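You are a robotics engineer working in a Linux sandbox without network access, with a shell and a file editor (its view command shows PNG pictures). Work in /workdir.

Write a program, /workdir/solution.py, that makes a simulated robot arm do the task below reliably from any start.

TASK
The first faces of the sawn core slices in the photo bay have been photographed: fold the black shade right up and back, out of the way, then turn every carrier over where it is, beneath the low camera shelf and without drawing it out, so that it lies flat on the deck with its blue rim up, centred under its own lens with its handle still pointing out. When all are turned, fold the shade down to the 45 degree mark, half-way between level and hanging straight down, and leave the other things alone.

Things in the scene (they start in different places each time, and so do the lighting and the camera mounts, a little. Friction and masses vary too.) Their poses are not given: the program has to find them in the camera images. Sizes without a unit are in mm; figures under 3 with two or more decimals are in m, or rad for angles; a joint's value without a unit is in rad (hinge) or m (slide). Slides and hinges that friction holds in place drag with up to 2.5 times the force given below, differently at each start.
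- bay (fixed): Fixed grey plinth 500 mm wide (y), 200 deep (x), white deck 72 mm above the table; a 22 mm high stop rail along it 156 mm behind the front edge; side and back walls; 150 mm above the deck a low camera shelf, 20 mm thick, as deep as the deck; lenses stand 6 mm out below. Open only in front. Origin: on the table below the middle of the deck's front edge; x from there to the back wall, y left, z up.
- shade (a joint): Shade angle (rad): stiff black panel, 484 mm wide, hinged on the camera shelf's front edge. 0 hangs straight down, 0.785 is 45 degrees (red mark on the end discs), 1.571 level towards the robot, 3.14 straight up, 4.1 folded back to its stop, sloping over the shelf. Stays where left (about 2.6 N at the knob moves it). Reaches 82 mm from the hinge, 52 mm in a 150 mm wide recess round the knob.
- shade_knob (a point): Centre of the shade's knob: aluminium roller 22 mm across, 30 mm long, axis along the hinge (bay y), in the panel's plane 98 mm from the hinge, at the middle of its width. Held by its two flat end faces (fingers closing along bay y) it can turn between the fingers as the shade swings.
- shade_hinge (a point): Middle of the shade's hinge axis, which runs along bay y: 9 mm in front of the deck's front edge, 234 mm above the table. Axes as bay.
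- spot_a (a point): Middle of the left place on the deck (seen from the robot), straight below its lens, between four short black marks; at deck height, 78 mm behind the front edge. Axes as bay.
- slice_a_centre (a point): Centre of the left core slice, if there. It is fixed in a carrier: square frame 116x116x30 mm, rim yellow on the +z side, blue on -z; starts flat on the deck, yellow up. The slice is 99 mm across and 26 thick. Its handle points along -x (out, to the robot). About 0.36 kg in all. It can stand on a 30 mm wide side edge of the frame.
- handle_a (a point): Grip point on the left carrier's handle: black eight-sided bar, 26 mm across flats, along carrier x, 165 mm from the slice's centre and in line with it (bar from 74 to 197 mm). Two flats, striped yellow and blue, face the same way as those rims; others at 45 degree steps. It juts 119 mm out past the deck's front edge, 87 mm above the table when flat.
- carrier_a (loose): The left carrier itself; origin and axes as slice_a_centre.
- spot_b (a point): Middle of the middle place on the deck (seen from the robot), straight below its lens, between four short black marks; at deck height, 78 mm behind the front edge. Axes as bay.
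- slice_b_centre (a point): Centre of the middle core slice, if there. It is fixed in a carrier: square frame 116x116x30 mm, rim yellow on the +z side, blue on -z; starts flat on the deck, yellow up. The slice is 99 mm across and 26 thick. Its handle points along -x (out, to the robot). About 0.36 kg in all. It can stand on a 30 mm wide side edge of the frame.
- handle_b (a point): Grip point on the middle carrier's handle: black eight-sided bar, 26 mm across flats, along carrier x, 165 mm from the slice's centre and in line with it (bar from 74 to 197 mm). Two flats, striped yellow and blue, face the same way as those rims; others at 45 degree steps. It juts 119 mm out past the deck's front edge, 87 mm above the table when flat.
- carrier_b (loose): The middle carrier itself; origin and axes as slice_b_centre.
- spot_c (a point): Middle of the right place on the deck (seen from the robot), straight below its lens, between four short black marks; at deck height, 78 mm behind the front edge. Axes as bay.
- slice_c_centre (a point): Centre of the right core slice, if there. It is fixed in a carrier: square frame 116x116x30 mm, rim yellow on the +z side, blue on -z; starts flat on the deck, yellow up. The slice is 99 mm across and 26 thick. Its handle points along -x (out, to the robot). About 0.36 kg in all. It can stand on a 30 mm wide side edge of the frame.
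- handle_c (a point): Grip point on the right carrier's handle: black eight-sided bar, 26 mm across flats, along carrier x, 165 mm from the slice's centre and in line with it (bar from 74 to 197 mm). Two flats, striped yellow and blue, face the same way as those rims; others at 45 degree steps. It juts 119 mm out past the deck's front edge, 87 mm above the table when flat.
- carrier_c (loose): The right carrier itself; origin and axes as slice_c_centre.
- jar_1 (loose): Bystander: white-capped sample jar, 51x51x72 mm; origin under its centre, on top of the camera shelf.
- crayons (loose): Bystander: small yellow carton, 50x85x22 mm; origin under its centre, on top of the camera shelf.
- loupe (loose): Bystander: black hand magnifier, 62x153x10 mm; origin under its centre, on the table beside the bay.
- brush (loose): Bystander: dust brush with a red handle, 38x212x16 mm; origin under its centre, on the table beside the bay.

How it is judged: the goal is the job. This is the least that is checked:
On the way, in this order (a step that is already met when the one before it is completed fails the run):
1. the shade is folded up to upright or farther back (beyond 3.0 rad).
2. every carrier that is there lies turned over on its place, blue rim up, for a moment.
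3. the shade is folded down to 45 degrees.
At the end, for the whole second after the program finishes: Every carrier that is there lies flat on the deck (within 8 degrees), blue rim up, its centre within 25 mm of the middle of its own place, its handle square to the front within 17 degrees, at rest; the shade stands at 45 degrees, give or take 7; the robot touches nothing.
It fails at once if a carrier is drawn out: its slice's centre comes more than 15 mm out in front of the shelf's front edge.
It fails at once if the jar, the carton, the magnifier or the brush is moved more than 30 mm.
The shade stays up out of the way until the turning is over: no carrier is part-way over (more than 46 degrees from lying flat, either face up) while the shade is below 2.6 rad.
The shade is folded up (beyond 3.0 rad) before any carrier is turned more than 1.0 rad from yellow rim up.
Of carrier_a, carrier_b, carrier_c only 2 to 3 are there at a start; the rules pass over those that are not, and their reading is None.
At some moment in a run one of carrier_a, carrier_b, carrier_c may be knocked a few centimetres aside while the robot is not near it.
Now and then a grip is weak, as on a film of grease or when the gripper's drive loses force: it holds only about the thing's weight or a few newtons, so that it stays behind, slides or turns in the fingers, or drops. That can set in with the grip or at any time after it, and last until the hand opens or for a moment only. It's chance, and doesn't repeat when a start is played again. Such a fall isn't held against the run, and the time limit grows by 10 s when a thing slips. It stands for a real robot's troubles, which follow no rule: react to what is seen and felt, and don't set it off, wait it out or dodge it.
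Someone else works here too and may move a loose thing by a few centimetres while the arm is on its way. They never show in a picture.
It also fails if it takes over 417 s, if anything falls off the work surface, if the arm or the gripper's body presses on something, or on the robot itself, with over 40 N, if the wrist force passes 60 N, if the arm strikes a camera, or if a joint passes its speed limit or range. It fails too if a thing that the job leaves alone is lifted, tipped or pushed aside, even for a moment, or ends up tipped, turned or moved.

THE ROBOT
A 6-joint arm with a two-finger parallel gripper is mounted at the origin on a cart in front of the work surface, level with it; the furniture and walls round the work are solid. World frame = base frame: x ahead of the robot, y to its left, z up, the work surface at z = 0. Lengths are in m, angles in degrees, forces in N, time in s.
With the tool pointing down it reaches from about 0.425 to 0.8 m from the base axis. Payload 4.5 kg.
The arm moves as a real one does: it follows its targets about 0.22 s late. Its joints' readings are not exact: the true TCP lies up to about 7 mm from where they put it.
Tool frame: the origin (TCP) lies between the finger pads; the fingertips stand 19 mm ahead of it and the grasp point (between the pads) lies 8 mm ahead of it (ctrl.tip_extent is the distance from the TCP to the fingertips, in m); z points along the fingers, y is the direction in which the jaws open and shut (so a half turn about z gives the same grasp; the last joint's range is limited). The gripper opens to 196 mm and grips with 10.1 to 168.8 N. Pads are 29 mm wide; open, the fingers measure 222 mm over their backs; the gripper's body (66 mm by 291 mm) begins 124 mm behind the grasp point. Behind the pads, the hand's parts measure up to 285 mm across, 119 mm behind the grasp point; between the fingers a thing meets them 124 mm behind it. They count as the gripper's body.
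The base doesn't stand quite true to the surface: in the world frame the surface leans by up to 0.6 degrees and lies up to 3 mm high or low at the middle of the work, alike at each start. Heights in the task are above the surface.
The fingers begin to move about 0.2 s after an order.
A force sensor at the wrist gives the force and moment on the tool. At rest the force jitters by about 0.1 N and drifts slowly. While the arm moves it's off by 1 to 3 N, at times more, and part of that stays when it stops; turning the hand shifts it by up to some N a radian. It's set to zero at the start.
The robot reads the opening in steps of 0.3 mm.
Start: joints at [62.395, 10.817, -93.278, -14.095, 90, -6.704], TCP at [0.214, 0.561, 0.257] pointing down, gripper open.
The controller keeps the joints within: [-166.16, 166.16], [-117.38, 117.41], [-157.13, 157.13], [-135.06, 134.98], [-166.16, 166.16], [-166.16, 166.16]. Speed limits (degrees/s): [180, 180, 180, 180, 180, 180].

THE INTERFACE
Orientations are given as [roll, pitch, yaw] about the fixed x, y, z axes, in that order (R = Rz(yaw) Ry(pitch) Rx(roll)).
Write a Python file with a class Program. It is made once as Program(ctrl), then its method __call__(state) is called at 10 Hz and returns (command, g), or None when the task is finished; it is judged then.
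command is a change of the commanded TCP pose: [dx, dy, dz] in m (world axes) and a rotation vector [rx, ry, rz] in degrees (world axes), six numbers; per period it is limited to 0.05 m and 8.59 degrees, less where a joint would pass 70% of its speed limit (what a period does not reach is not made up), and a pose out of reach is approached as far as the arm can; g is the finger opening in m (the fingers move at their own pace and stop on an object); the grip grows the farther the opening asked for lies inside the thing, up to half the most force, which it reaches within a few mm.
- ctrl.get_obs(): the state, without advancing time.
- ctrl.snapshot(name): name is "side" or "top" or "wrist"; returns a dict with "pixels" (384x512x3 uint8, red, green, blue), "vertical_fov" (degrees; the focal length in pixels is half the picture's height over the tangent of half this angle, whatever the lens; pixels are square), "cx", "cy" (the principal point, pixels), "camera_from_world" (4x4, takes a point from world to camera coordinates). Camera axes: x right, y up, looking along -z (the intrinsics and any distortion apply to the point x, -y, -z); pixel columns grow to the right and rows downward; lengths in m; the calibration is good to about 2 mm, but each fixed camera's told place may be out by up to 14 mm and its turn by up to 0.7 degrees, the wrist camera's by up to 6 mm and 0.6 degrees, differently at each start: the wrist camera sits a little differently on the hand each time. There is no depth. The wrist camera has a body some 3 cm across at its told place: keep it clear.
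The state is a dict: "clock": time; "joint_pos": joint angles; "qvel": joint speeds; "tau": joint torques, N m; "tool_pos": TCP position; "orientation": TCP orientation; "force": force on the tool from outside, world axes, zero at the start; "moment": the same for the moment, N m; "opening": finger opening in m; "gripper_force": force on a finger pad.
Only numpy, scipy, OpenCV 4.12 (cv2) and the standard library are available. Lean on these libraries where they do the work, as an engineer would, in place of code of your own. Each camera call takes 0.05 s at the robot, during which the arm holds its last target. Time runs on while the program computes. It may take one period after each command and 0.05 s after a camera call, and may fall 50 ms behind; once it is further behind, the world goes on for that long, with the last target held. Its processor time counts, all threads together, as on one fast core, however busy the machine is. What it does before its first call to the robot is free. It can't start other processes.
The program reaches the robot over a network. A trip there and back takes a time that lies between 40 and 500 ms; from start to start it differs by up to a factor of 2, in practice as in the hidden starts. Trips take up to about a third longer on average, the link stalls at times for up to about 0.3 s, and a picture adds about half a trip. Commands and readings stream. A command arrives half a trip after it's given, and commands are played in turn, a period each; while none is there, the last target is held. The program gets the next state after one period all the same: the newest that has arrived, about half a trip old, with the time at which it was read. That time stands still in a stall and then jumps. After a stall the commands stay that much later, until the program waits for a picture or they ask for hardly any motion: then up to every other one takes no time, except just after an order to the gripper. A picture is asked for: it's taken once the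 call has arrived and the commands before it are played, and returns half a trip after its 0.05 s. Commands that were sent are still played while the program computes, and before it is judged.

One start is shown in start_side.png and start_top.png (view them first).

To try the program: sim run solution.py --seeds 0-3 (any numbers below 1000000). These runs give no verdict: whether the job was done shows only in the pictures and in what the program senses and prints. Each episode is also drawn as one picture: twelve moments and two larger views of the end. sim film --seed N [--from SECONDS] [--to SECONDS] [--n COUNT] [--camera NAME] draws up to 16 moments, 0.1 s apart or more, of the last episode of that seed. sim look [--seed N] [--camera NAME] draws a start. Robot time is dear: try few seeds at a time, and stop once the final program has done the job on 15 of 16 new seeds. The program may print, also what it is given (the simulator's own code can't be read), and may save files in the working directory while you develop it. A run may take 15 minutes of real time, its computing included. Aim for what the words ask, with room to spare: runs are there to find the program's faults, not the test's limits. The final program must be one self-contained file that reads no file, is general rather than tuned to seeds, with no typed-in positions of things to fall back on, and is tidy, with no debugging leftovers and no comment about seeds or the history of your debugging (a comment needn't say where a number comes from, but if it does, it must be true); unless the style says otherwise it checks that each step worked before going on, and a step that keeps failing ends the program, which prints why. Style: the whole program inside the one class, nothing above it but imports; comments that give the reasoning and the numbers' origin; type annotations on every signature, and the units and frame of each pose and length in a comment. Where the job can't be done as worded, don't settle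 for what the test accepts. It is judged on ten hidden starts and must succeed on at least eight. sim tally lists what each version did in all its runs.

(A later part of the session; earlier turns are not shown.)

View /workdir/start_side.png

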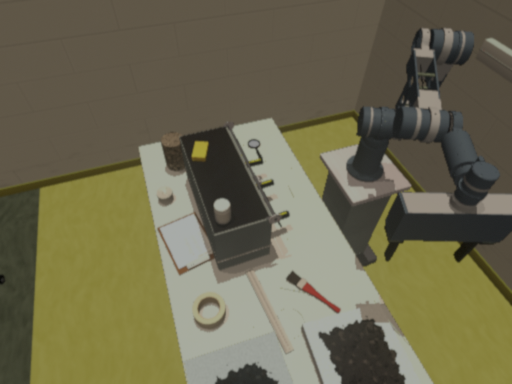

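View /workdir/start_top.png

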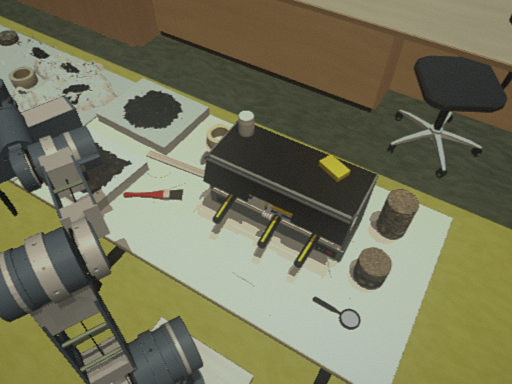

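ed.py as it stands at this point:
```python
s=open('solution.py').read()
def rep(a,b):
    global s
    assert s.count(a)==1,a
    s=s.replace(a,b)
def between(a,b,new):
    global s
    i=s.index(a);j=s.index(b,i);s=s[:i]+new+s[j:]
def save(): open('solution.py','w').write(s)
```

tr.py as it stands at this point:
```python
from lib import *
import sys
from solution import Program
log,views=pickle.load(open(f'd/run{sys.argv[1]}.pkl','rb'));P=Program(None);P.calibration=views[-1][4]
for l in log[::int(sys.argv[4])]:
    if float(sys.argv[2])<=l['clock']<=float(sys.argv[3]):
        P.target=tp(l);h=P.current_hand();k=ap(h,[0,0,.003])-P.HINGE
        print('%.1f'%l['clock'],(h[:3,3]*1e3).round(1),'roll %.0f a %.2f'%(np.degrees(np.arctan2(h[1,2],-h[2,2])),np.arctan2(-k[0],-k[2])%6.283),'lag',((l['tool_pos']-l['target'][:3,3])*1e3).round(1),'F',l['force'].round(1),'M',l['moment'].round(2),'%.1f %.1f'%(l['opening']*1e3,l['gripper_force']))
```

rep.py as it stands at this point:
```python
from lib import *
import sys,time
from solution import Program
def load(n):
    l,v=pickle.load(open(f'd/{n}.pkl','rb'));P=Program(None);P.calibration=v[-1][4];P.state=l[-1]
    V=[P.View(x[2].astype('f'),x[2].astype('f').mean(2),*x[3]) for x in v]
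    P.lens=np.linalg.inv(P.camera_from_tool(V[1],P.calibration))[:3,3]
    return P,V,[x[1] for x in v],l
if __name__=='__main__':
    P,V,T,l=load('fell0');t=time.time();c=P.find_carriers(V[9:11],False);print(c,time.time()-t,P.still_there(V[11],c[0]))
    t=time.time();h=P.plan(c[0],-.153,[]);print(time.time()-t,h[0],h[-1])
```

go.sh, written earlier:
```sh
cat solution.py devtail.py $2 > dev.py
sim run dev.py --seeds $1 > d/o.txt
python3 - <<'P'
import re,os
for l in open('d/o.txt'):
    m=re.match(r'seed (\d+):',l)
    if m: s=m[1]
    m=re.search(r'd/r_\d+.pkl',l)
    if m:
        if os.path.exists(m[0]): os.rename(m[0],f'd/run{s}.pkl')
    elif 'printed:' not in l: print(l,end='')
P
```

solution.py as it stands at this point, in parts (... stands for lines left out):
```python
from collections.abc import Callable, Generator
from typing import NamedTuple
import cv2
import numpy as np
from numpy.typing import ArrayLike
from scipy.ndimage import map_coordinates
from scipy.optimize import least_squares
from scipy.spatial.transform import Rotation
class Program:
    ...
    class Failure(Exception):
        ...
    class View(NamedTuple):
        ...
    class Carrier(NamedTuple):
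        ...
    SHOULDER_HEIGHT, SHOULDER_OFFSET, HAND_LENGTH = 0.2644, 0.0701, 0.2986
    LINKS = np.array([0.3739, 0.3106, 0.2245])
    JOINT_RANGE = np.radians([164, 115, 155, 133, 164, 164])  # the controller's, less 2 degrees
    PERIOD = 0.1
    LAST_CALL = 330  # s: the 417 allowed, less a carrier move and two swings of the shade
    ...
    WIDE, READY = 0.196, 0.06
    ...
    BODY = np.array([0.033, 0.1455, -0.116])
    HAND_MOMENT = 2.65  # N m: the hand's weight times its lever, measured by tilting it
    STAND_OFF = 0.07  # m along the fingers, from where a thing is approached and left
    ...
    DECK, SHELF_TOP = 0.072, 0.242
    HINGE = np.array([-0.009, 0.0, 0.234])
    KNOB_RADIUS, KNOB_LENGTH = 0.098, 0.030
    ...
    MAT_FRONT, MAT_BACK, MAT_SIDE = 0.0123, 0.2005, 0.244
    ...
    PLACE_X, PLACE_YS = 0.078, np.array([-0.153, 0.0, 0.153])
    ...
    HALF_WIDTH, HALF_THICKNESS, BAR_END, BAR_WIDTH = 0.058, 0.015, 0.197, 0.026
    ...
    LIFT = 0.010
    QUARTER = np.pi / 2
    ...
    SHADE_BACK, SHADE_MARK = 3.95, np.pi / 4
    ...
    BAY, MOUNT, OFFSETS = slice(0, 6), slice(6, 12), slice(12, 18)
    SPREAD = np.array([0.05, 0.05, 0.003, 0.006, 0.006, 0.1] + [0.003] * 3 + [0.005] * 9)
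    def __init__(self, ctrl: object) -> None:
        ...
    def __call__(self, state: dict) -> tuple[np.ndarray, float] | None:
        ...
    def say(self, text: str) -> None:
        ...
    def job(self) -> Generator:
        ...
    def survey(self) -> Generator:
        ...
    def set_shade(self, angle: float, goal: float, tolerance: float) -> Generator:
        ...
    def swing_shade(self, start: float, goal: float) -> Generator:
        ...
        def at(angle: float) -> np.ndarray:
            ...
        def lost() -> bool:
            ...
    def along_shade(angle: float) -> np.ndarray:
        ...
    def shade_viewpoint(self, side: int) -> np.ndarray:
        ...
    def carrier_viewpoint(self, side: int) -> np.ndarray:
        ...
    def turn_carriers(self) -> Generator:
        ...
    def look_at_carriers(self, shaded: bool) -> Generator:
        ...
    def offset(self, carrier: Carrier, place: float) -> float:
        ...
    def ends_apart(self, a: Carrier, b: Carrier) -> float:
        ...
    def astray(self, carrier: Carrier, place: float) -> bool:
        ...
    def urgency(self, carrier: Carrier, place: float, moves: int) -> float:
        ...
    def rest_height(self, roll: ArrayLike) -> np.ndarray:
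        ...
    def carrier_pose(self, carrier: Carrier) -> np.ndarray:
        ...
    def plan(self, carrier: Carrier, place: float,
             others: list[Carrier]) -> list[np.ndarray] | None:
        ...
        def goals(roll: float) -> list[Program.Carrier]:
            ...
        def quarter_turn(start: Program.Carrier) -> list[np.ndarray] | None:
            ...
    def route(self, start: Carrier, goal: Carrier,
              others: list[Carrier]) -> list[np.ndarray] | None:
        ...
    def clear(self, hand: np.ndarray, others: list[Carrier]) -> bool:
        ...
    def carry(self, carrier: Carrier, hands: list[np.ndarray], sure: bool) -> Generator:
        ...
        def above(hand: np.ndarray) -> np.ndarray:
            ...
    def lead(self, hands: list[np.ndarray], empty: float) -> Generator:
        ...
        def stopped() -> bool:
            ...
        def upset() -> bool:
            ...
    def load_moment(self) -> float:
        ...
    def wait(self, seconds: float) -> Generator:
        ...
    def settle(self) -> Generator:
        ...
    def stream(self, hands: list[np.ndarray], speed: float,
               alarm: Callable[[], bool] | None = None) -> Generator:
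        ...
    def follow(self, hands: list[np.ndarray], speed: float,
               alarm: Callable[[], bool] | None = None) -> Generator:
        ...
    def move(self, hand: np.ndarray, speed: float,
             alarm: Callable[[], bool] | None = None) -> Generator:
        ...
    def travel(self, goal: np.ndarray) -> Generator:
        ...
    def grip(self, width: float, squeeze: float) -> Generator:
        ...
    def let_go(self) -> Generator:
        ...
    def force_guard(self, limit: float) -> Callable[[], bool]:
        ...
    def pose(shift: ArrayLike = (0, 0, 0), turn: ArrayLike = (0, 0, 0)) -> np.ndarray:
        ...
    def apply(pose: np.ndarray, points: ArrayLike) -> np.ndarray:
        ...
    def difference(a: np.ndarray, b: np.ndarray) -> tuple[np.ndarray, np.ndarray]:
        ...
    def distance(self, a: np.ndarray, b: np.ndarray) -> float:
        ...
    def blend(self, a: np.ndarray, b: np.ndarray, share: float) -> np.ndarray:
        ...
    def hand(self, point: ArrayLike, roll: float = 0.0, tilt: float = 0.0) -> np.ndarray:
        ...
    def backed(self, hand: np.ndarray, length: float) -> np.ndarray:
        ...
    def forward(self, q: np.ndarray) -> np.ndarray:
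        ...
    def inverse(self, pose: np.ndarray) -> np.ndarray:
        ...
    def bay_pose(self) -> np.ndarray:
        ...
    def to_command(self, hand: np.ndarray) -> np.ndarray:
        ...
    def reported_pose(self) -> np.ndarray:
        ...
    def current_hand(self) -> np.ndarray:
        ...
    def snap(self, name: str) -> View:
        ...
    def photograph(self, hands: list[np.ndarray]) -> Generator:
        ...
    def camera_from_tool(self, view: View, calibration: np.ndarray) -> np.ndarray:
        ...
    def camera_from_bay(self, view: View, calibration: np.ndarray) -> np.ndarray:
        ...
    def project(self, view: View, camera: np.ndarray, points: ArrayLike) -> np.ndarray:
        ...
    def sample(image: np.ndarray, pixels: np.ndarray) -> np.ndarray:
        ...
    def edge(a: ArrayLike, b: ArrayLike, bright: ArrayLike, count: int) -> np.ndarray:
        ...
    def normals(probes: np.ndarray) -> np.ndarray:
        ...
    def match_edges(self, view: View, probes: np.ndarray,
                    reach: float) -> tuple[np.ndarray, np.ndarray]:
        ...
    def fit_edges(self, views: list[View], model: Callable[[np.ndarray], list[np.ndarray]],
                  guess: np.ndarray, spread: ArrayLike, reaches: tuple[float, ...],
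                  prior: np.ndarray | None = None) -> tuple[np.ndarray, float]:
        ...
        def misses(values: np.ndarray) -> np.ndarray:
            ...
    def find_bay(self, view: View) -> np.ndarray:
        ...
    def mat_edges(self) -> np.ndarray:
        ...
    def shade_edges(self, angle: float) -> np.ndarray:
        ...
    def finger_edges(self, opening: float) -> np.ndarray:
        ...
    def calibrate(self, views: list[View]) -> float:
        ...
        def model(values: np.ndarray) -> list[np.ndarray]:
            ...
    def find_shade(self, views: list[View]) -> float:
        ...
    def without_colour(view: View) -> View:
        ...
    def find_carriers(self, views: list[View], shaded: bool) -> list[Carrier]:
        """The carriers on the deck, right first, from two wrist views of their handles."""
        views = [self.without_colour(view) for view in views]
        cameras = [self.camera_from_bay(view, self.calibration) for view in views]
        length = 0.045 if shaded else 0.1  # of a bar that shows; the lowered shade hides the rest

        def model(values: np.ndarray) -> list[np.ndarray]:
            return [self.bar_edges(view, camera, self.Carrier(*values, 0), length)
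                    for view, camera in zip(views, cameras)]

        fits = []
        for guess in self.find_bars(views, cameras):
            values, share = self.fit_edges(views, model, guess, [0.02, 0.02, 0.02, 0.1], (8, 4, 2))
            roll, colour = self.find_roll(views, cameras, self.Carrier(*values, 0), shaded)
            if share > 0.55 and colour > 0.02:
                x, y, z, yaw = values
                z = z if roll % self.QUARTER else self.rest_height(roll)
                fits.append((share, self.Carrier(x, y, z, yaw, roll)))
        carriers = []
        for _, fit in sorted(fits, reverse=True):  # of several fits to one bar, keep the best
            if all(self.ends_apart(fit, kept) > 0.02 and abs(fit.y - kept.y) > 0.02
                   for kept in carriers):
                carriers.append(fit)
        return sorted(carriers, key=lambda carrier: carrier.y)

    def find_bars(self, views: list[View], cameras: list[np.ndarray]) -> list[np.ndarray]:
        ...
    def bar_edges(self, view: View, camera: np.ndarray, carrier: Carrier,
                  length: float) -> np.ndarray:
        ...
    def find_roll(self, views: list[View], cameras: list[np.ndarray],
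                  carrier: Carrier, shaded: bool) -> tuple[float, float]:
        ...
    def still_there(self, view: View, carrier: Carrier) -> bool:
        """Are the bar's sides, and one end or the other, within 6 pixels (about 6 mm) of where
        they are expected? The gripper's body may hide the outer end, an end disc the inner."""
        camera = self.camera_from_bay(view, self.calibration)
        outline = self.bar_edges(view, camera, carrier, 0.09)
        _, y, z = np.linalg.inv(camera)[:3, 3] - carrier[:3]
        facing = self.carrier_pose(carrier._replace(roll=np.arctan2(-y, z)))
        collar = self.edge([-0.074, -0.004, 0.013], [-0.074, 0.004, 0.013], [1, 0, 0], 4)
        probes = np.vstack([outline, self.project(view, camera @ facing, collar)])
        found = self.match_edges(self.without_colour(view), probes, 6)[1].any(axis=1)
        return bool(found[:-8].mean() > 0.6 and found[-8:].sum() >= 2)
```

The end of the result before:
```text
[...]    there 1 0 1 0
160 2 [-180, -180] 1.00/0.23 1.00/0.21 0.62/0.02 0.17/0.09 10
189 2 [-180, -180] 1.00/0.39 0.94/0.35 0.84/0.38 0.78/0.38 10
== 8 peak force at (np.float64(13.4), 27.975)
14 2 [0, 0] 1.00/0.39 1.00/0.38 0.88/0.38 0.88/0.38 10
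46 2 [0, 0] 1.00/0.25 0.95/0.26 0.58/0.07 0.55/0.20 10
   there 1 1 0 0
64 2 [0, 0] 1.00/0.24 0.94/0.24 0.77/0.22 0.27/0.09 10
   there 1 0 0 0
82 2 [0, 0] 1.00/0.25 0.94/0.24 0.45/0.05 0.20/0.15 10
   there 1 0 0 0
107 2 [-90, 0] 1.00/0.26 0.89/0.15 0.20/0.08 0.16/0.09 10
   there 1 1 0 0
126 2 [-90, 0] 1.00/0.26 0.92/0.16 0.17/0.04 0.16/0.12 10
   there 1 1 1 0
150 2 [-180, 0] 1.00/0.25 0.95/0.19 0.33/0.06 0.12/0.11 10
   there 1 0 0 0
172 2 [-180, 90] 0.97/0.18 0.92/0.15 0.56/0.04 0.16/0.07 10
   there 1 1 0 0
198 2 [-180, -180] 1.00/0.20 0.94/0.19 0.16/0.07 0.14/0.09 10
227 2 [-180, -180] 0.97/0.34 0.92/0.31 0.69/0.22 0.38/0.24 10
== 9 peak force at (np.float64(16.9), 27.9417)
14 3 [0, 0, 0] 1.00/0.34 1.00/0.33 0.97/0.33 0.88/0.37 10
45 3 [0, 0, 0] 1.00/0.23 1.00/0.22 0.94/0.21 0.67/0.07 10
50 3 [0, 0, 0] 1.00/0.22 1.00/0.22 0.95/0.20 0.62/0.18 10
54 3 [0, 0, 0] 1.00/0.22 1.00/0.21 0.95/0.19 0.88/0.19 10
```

```bash
cd /workdir; python3 - <<'E'
from ed import *
rep("self.ends_apart(fit, kept) > 0.02 and abs(fit.y - kept.y) > 0.02","self.ends_apart(fit, kept) > 0.024 and abs(fit.y - kept.y) > 0.045")
rep("found[-8:].sum() >= 2","found[-8:].sum() >= 3")
save()
E
cat > drop.py <<'E'
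_Q=Program
class Program(_Q):
    _n=0;_open=False;_at=None
    def lead(s,hands,empty):
        s._at=None
        if s.distance(hands[0],hands[-1])>.35:
            s._n+=1;k={1:9,4:9,6:4}.get(s._n)
            if k: s._at=hands[k]
        yield from super().lead(hands,empty)
        s._open=False;s._at=None
    def __call__(s,st):
        r=super().__call__(st)
        if s._at is not None and not s._open and s.distance(s.current_hand(),s._at)<.012: s._open=True;print('   DROP',st['clock'])
        return (r[0],.06) if r and s._open else r
E
time sh go.sh 9-10 drop.py
```

```text
seed 9: ran (326.72 s, 16.19 s of it while the program computed)
  peaks (forces smoothed over 0.04 s; joint_speed as a share of its limit): {'wrist_N': 15.73, 'joint_speed': 0.36}; upsets: ['carrier_c knocked at 43.2 s']
     11.1 s  bay at (0.590, 0.036) m, yaw 0.074 rad; shade at 0.53 rad
     16.9 s  carriers (x y z mm, yaw roll degrees): 85 -142 87 -2 0 | 78 0 87 -4 0 | 86 162 87 -4 0
     43.2 s  shade at 3.92 rad, wanted at 3.95
     47.9 s  carriers (x y z mm, yaw roll degrees): 42 -110 87 -11 0 | 77 5 87 -6 0 | 86 161 87 -4 0
     66.9 s  carriers (x y z mm, yaw roll degrees): 78 -154 87 -0 0 | 77 5 87 -6 0 | 86 161 87 -4 0
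       DROP 80.025
     80.5 s  the carrier slipped or caught
     91.4 s  carriers (x y z mm, yaw roll degrees): 79 -157 87 -1 0 | 77 6 87 -6 0 | 86 161 87 -4 0
    115.5 s  carriers (x y z mm, yaw roll degrees): 80 -153 130 -0 -90 | 77 5 87 -6 0 | 86 161 87 -4 0
    139.8 s  carriers (x y z mm, yaw roll degrees): 79 -143 87 -7 -180 | 77 5 87 -6 0 | 86 161 87 -4 0
       DROP 151.5
    152.1 s  the carrier slipped or caught
    161.9 s  carriers (x y z mm, yaw roll degrees): 79 -143 87 -7 -180 | 77 10 87 -3 0 | 86 161 87 -4 0
    185.9 s  carriers (x y z mm, yaw roll degrees): 79 -143 87 -7 -180 | 78 0 130 -0 -90 | 86 161 87 -4 0
       DROP 196.2
    196.8 s  the carrier slipped or caught
    207.9 s  carriers (x y z mm, yaw roll degrees): 79 -143 87 -7 -180 | 76 21 87 0 180 | 86 161 87 -4 0
    226.1 s  carriers (x y z mm, yaw roll degrees): 79 -143 87 -7 -180 | 78 -0 87 -0 -180 | 86 161 87 -4 0
    250.9 s  carriers (x y z mm, yaw roll degrees): 79 -143 87 -7 -180 | 78 -0 87 -0 -180 | 79 152 130 -0 90
    275.6 s  carriers (x y z mm, yaw roll degrees): 79 -143 87 -7 -180 | 78 -0 87 -0 -180 | 79 153 87 0 -180
    294.6 s  carriers (x y z mm, yaw roll degrees): 78 -154 87 -0 -180 | 78 -0 87 -0 -180 | 79 153 87 -0 -180
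    319.0 s  shade at 0.79 rad, wanted at 0.79
    323.9 s  carriers (x y z mm, yaw roll degrees): 78 -155 87 -0 -180 | 78 1 87 0 -180 | 79 153 87 -0 -180
    323.9 s  done: all carriers lie blue up on their places, the shade is on its mark
seed 10: ran (289.74 s, 15.57 s of it while the program computed)
  peaks (forces smoothed over 0.04 s; joint_speed as a share of its limit): {'wrist_N': 16.6, 'joint_speed': 0.43}; upsets: ['carrier_a knocked at 17.9 s']
     12.1 s  bay at (0.596, 0.029) m, yaw -0.102 rad; shade at 0.46 rad
     17.9 s  carriers (x y z mm, yaw roll degrees): 83 -145 87 -3 0
     23.2 s  carriers (x y z mm, yaw roll degrees): 84 -144 87 -3 0 | 94 153 87 2 0
     51.6 s  shade at 3.96 rad, wanted at 3.95
     56.8 s  carriers (x y z mm, yaw roll degrees): 84 -145 87 -3 0 | 93 152 87 2 0
     66.6 s  the carrier slipped or caught
     75.3 s  carriers (x y z mm, yaw roll degrees): 84 -143 87 -2 0 | 94 152 87 2 0
    100.1 s  carriers (x y z mm, yaw roll degrees): 79 -152 130 0 -90 | 94 152 87 2 0
    124.7 s  carriers (x y z mm, yaw roll degrees): 79 -153 87 0 -180 | 94 152 87 2 0
       DROP 137.45
    138.0 s  the carrier slipped or caught
    148.6 s  carriers (x y z mm, yaw roll degrees): 79 -153 87 0 -180 | 81 164 87 -1 0
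    174.5 s  carriers (x y z mm, yaw roll degrees): 79 -153 87 -0 -180 | 80 153 130 -0 90
       DROP 187.1833
    187.8 s  the carrier slipped or caught
    199.6 s  carriers (x y z mm, yaw roll degrees): 79 -153 87 0 -180 | 79 109 87 1 -180
    209.6 s  the carrier slipped or caught
    217.9 s  carriers (x y z mm, yaw roll degrees): 79 -153 87 0 -180 | 79 110 87 1 -180
    227.9 s  the carrier slipped or caught
    236.3 s  carriers (x y z mm, yaw roll degrees): 79 -153 87 0 -180 | 79 111 87 1 -180
    256.4 s  carriers (x y z mm, yaw roll degrees): 79 -153 87 0 -180 | 78 154 87 -0 -180
    281.4 s  shade at 0.75 rad, wanted at 0.79
    286.6 s  carriers (x y z mm, yaw roll degrees): 79 -152 87 0 -180 | 78 154 87 0 -180
    286.6 s  done: all carriers lie blue up on their places, the shade is on its mark
seed 9 drawn, picture: /workdir/pics/film_25_9.png
seed 10 drawn, picture: /workdir/pics/film_25_10.png
2 run

real	9m13.490s
user	0m0.082s
sys	0m0.033s
```

```bash
cd /workdir; for r in "64.5 67" "207.5 210" "225.8 228" "244 247"; do python3 tr.py 10 $r 3| cut -c1-150; echo; done;  python3 tr.py 10 264 276 6| cut -c1-150;  f=$(sim film --seed 9 --from 150.6 --to 158 --n 12 --camera wrist | grep -o '/workdir.*png'); cp $f d/b.png
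```

View /workdir/d/b.png

```text
64.5 [ -83.4 -143.5   94. ] roll 45 a 0.48 lag [ 0. -0.  0.] F [ 0.1 -0.   0.7] M [-1.79  0.81  0.02] 60.1 0.0
64.8 [ -83.4 -143.5   93.9] roll 45 a 0.48 lag [-0. -0.  0.] F [ 0.2 -0.1  0.6] M [-1.81  0.8   0.  ] 55.1 0.0
65.1 [ -83.4 -143.5   94. ] roll 45 a 0.48 lag [0. 0. 0.] F [-0.4 -0.2  1.4] M [-1.69  0.88  0.07] 25.5 84.4
65.4 [ -83.4 -143.5   94. ] roll 45 a 0.48 lag [ 0.   0.  -1.9] F [-0.4 -0.1  1.4] M [-1.66  0.87  0.1 ] 25.5 77.7
65.7 [ -83.4 -143.5   94. ] roll 45 a 0.48 lag [-0.   0.1 -8.1] F [-0.5 -0.1  1.5] M [-1.65  0.87  0.09] 25.5 77.7
66.0 [ -83.9 -143.    94.3] roll 45 a 0.48 lag [-0.5  0.6 -9.6] F [ 0.2 -0.6 -1.4] M [-2.23  1.02 -0.09] 25.5 77.7
66.3 [ -83.5 -143.3  101.1] roll 45 a 0.50 lag [-0.1  0.2 -2.9] F [ 0.8  0.1 -1.3] M [-2.19  1.1  -0.08] 25.5 77.7
66.6 [ -83.4 -143.4  103.7] roll 45 a 0.51 lag [-0.   0.1 -0.2] F [ 0.4 -0.1 -1.6] M [-2.2   1.08 -0.1 ] 25.5 77.7
66.9 [ -83.4 -143.4  103.9] roll 45 a 0.51 lag [ 0.  -0.   6.5] F [ 0.5 -0.1 -1.8] M [-2.2   1.09 -0.08] 25.5 77.7

207.7 [-88.  107.5  96.8] roll 0 a 0.51 lag [-0.  0.  0.] F [-0.2  0.   0.3] M [ 0.02  0.52 -0.01] 51.0 0.0
208.0 [-88.  107.5  96.8] roll 0 a 0.51 lag [ 0. -0.  0.] F [-0.   0.1  0.2] M [0.01 0.48 0.01] 25.5 84.4
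208.3 [-88.  107.5  96.8] roll 0 a 0.51 lag [-0.  -0.  -1.9] F [-0.3 -0.4  0.3] M [-0.03  0.54 -0.1 ] 25.8 20.7
208.6 [-88.  107.5  96.8] roll 0 a 0.51 lag [-0.1  0.  -8.1] F [-0.2 -0.3  0.4] M [-0.03  0.54 -0.1 ] 25.8 20.7
208.9 [-88.8 107.3  97.1] roll 0 a 0.52 lag [-0.9 -0.1 -9.7] F [ 0.6 -0.1 -1.9] M [0.05 0.48 0.01] 25.8 20.7
209.2 [-88.2 107.5 103.9] roll 0 a 0.53 lag [-0.2  0.  -2.9] F [ 0.3 -0.2 -1.8] M [-0.02  0.51 -0.07] 25.8 20.7
209.5 [-88.  107.5 106.6] roll 0 a 0.54 lag [-0.  -0.  -0.2] F [ 0.5  0.1 -1.6] M [ 0.02  0.44 -0.04] 25.8 20.7
209.8 [-88.  107.5 106.8] roll 0 a 0.54 lag [ 0.  -0.   3.4] F [ 0.7  0.  -1.7] M [ 0.01  0.44 -0.04] 25.8 20.7

226.1 [-88.1 107.9  96.8] roll 0 a 0.51 lag [-0. -0.  0.] F [0.5 0.1 0.6] M [0.02 0.53 0.01] 51.0 0.0
226.4 [-88.1 107.9  96.8] roll 0 a 0.51 lag [-0. -0.  0.] F [0.6 0.3 0.6] M [ 0.03  0.47 -0.01] 25.5 84.4
226.7 [-88.1 107.8  96.8] roll 0 a 0.51 lag [-0.  -0.  -1.9] F [ 0.2 -0.2  0.8] M [-0.01  0.57 -0.08] 25.8 46.1
227.0 [-88.1 107.8  96.8] roll 0 a 0.51 lag [-0.1  0.  -8.1] F [ 0.2 -0.2  0.8] M [-0.02  0.57 -0.09] 25.8 46.1
227.3 [-88.9 107.6  97.5] roll 0 a 0.52 lag [-0.9 -0.1 -9.3] F [ 0.5 -0.1 -1.5] M [0.03 0.5  0.01] 25.8 46.1
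227.6 [-88.2 107.9 104.2] roll 0 a 0.54 lag [-0.1  0.  -2.6] F [ 0.9 -0.  -1.3] M [-0.02  0.51 -0.05] 25.8 46.1
227.9 [-88.1 107.8 106.6] roll 0 a 0.54 lag [-0.  -0.  -0.2] F [ 0.6 -0.  -1. ] M [ 0.    0.5  -0.03] 25.8 46.1

244.1 [-88.1 108.2  96.9] roll 0 a 0.51 lag [0. 0. 0.] F [0.4 0.1 0.3] M [0.03 0.51 0.02] 60.1 0.0
244.4 [-88.1 108.2  96.8] roll 0 a 0.51 lag [-0.  0.  0.] F [0.4 0.  0.3] M [0.04 0.53 0.01] 52.4 0.0
244.7 [-88.1 108.2  96.8] roll 0 a 0.51 lag [ 0. -0.  0.] F [0.7 0.  0.1] M [ 0.01  0.45 -0.03] 25.5 84.4
245.0 [-88.1 108.2  96.8] roll 0 a 0.51 lag [-0.  -0.  -1.9] F [ 0.6 -0.   0.1] M [ 0.01  0.46 -0.03] 25.5 84.4
245.3 [-88.1 108.2  96.8] roll 0 a 0.51 lag [-0.   0.  -8.1] F [0.6 0.  0.1] M [ 0.02  0.46 -0.04] 25.5 84.4
245.6 [-88.9 108.   97.6] roll 0 a 0.52 lag [-0.9 -0.  -9.2] F [ 0.8 -0.  -1.9] M [0.09 0.55 0.04] 25.5 84.4
245.9 [-88.6 108.2 103.5] roll 0 a 0.53 lag [-0.5  0.1 -3.3] F [ 0.2  0.2 -3.5] M [0.1  1.15 0.01] 25.5 84.4
246.2 [-88.2 108.3 106.4] roll 0 a 0.54 lag [-0.1  0.1 -0.4] F [ 0.2 -0.1 -3.2] M [0.09 1.19 0.02] 25.5 84.4
246.5 [-88.1 108.3 106.8] roll 0 a 0.54 lag [ -1.2 -13.7  -0.2] F [ 0.5 -0.3 -3.4] M [0.1  1.19 0.04] 25.5 84.4
246.8 [-88.  108.4 106.9] roll 0 a 0.54 lag [ -3.2 -37.9  -0.2] F [ 0.5 -0.7 -3.4] M [ 0.02  1.19 -0.01] 25.5 84.4

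264.0 [ 61.8  -0.1 303.9] roll -0 a 3.96 lag [-0.  -0.1  0. ] F [ 0.4 -0.5  0.5] M [ 0.01  0.68 -0.1 ] 29.9 14.6
264.6 [ 61.8  -0.1 303.9] roll -0 a 3.96 lag [ 1.5 -0.2 -1.6] F [ 0.5 -0.5  0.5] M [ 0.03  0.69 -0.09] 29.9 14.6
265.2 [ 60.7  -0.1 304.9] roll -0 a 3.95 lag [ 6.6 -0.7 -6.4] F [ 6.9 -1.5 -2.2] M [-0.3  -0.95 -0.15] 29.9 14.6
265.8 [ 54.9  -0.1 310.2] roll 0 a 3.86 lag [12.4 -1.3 -9.8] F [ 6.4 -0.5 -2.5] M [-0.16 -0.85 -0.11] 29.9 14.6
266.4 [ 43.2  -0.1 318.7] roll 0 a 3.72 lag [ 18.5  -1.9 -10.1] F [ 5.8 -0.1 -2.9] M [ 0.01 -0.67 -0.07] 29.9 14.6
267.1 [ 25.6  -0.1 327.3] roll 0 a 3.51 lag [24.6 -2.6 -7.2] F [ 6.4 -0.8 -3.4] M [-0.12 -0.56 -0.1 ] 29.9 14.7
267.6 [  1.9  -0.1 332.8] roll 0 a 3.26 lag [28.9 -3.  -0.7] F [ 5.5 -0.7 -5.2] M [-0.33 -0.57 -0.17] 29.9 14.8
268.2 [-25.3  -0.1 331.8] roll 0 a 2.98 lag [30.4 -3.3  8.3] F [ 7.8 -1.6 -5.8] M [-0.35 -0.93 -0.16] 29.9 14.8
268.8 [-52.3  -0.1 323.2] roll 0 a 2.68 lag [28.5 -3.2 18.7] F [11.7 -1.9 -8. ] M [-0.41 -1.72 -0.15] 29.9 14.9
269.4 [-77.3  -0.1 306.4] roll 0 a 2.37 lag [21.3 -2.5 28. ] F [14.8 -2.1 -6.6] M [-0.48 -2.8  -0.17] 29.9 15.0
270.0 [-96.1  -0.1 281.9] roll 0 a 2.05 lag [11.  -1.5 32.4] F [ 5.1 -2.1  3.7] M [-0.47 -1.04 -0.2 ] 29.9 15.1
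270.6 [-105.7   -0.1  253.6] roll 0 a 1.74 lag [ 1.1 -0.4 31.6] F [ 5.  -2.4  5.1] M [-0.54 -1.02 -0.22] 29.9 15.0
271.2 [-106.6   -0.1  225.8] roll -0 a 1.46 lag [-6.2  0.4 26.7] F [ 3.  -2.3  5.6] M [-0.62 -0.64 -0.27] 29.9 15.0
271.8 [-100.8   -0.1  202. ] roll -0 a 1.20 lag [-9.3  0.7 19.4] F [ 2.3 -2.3  6.8] M [-0.67 -0.34 -0.28] 29.9 15.0
272.4 [-92.1  -0.1 184.7] roll -0 a 1.01 lag [-7.7  0.6 11.5] F [ 1.  -3.4  7.1] M [-0.86 -0.13 -0.34] 29.9 15.0
273.0 [-85.   -0.1 174.5] roll -0 a 0.88 lag [-4.9  0.4  6.1] F [ 0.5 -3.1  7. ] M [-0.71  0.05 -0.3 ] 29.9 15.0
273.6 [-80.3  -0.1 169.2] roll -0 a 0.81 lag [-1.1  0.   1.6] F [-0.3 -2.2  7.4] M [-0.65  0.14 -0.32] 29.9 14.9
274.2 [-79.2  -0.1 167.9] roll -0 a 0.79 lag [ 0.1 -0.1  0.4] F [-0.3 -2.6  7.6] M [-0.64  0.17 -0.3 ] 29.9 14.9
274.8 [-80.    0.1 166.6] roll -0 a 0.78 lag [-0.3  0.1 -2.6] F [ 0.4 -0.4  0.4] M [0.06 0.82 0.02] 52.2 0.0
275.4 [-79.8   0.1 166.9] roll -0 a 0.78 lag [ 16.   -1.2 -53.7] F [ 0.8 -0.1 -0.6] M [0.07 0.82 0.02] 60.1 0.0
```

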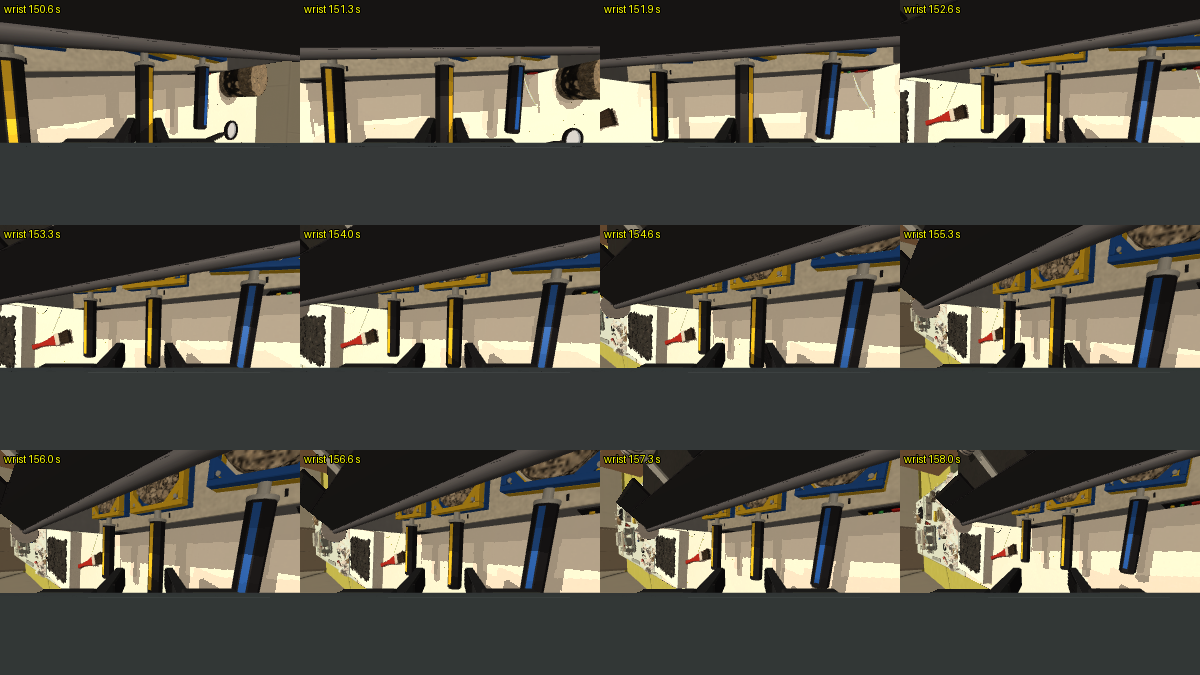

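```bash
cd /workdir; cat > lean.py <<'E'
_Q=Program
class Program(_Q):
    def turn_carriers(s):
        for y,r in((-.098,.42),(-.198,-.95)):
            c=yield from s.look_at_carriers(False)
            mid=s.Carrier(.078,c[0].y,s.rest_height(r),0.,r);h=s.route(c[0],mid,c[1:])
            sh=s.pose([0,y-mid.y,0]);h=h[:-1]+[sh@h[-2],sh@h[-1]]
            yield from s.carry(c[0],h,True)
            c=yield from s.look_at_carriers(False)
            yield from s.carry(c[0],s.plan(c[0],s.places[0],c[1:]),False)
        yield from s.look_at_carriers(False)
        raise s.Failure('staged test over')
E
time sh go.sh 2 lean.py;  python3 -c "
from rep import *
P,V,T,l=load('run2');v=[x.rgb[:260].astype('u1') for x in V[12:24]]
cv2.imwrite('d/a.png',np.vstack([np.hstack(v[i:i+3]) for i in range(0,len(v)-2,3)])[:,:,::-1])"
```

View /workdir/d/a.png

```text
seed 2: ran (143.94 s, 7.42 s of it while the program computed)
  peaks (forces smoothed over 0.04 s; joint_speed as a share of its limit): {'wrist_N': 15.54, 'joint_speed': 0.43}; upsets: ['carrier_c knocked at 65.6 s']
     11.9 s  bay at (0.557, 0.038) m, yaw -0.118 rad; shade at 0.49 rad
     17.5 s  carriers (x y z mm, yaw roll degrees): 82 -155 87 4 0 | 82 2 87 -0 0 | 83 147 87 -1 0
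     44.3 s  shade at 3.96 rad, wanted at 3.95
     49.5 s  carriers (x y z mm, yaw roll degrees): 82 -155 87 4 0 | 82 1 87 -1 0 | 83 146 87 -2 0
     70.1 s  carriers (x y z mm, yaw roll degrees): 50 -91 104 -10 18 | 81 2 87 -2 0 | 83 146 87 -2 0
     91.8 s  carriers (x y z mm, yaw roll degrees): 78 -153 87 -0 0 | 81 2 87 -2 0 | 83 146 87 -2 0
    118.5 s  carriers (x y z mm, yaw roll degrees): 80 -191 126 0 -51 | 81 2 87 -2 0 | 83 146 87 -2 0
    141.1 s  carriers (x y z mm, yaw roll degrees): 78 -154 130 0 -90 | 81 2 87 -2 0 | 83 146 87 -2 0
    141.1 s  giving up: staged test over
seed 2 drawn, picture: /workdir/pics/film_26_2.png
1 run

real	4m14.499s
user	0m0.051s
sys	0m0.036s
```

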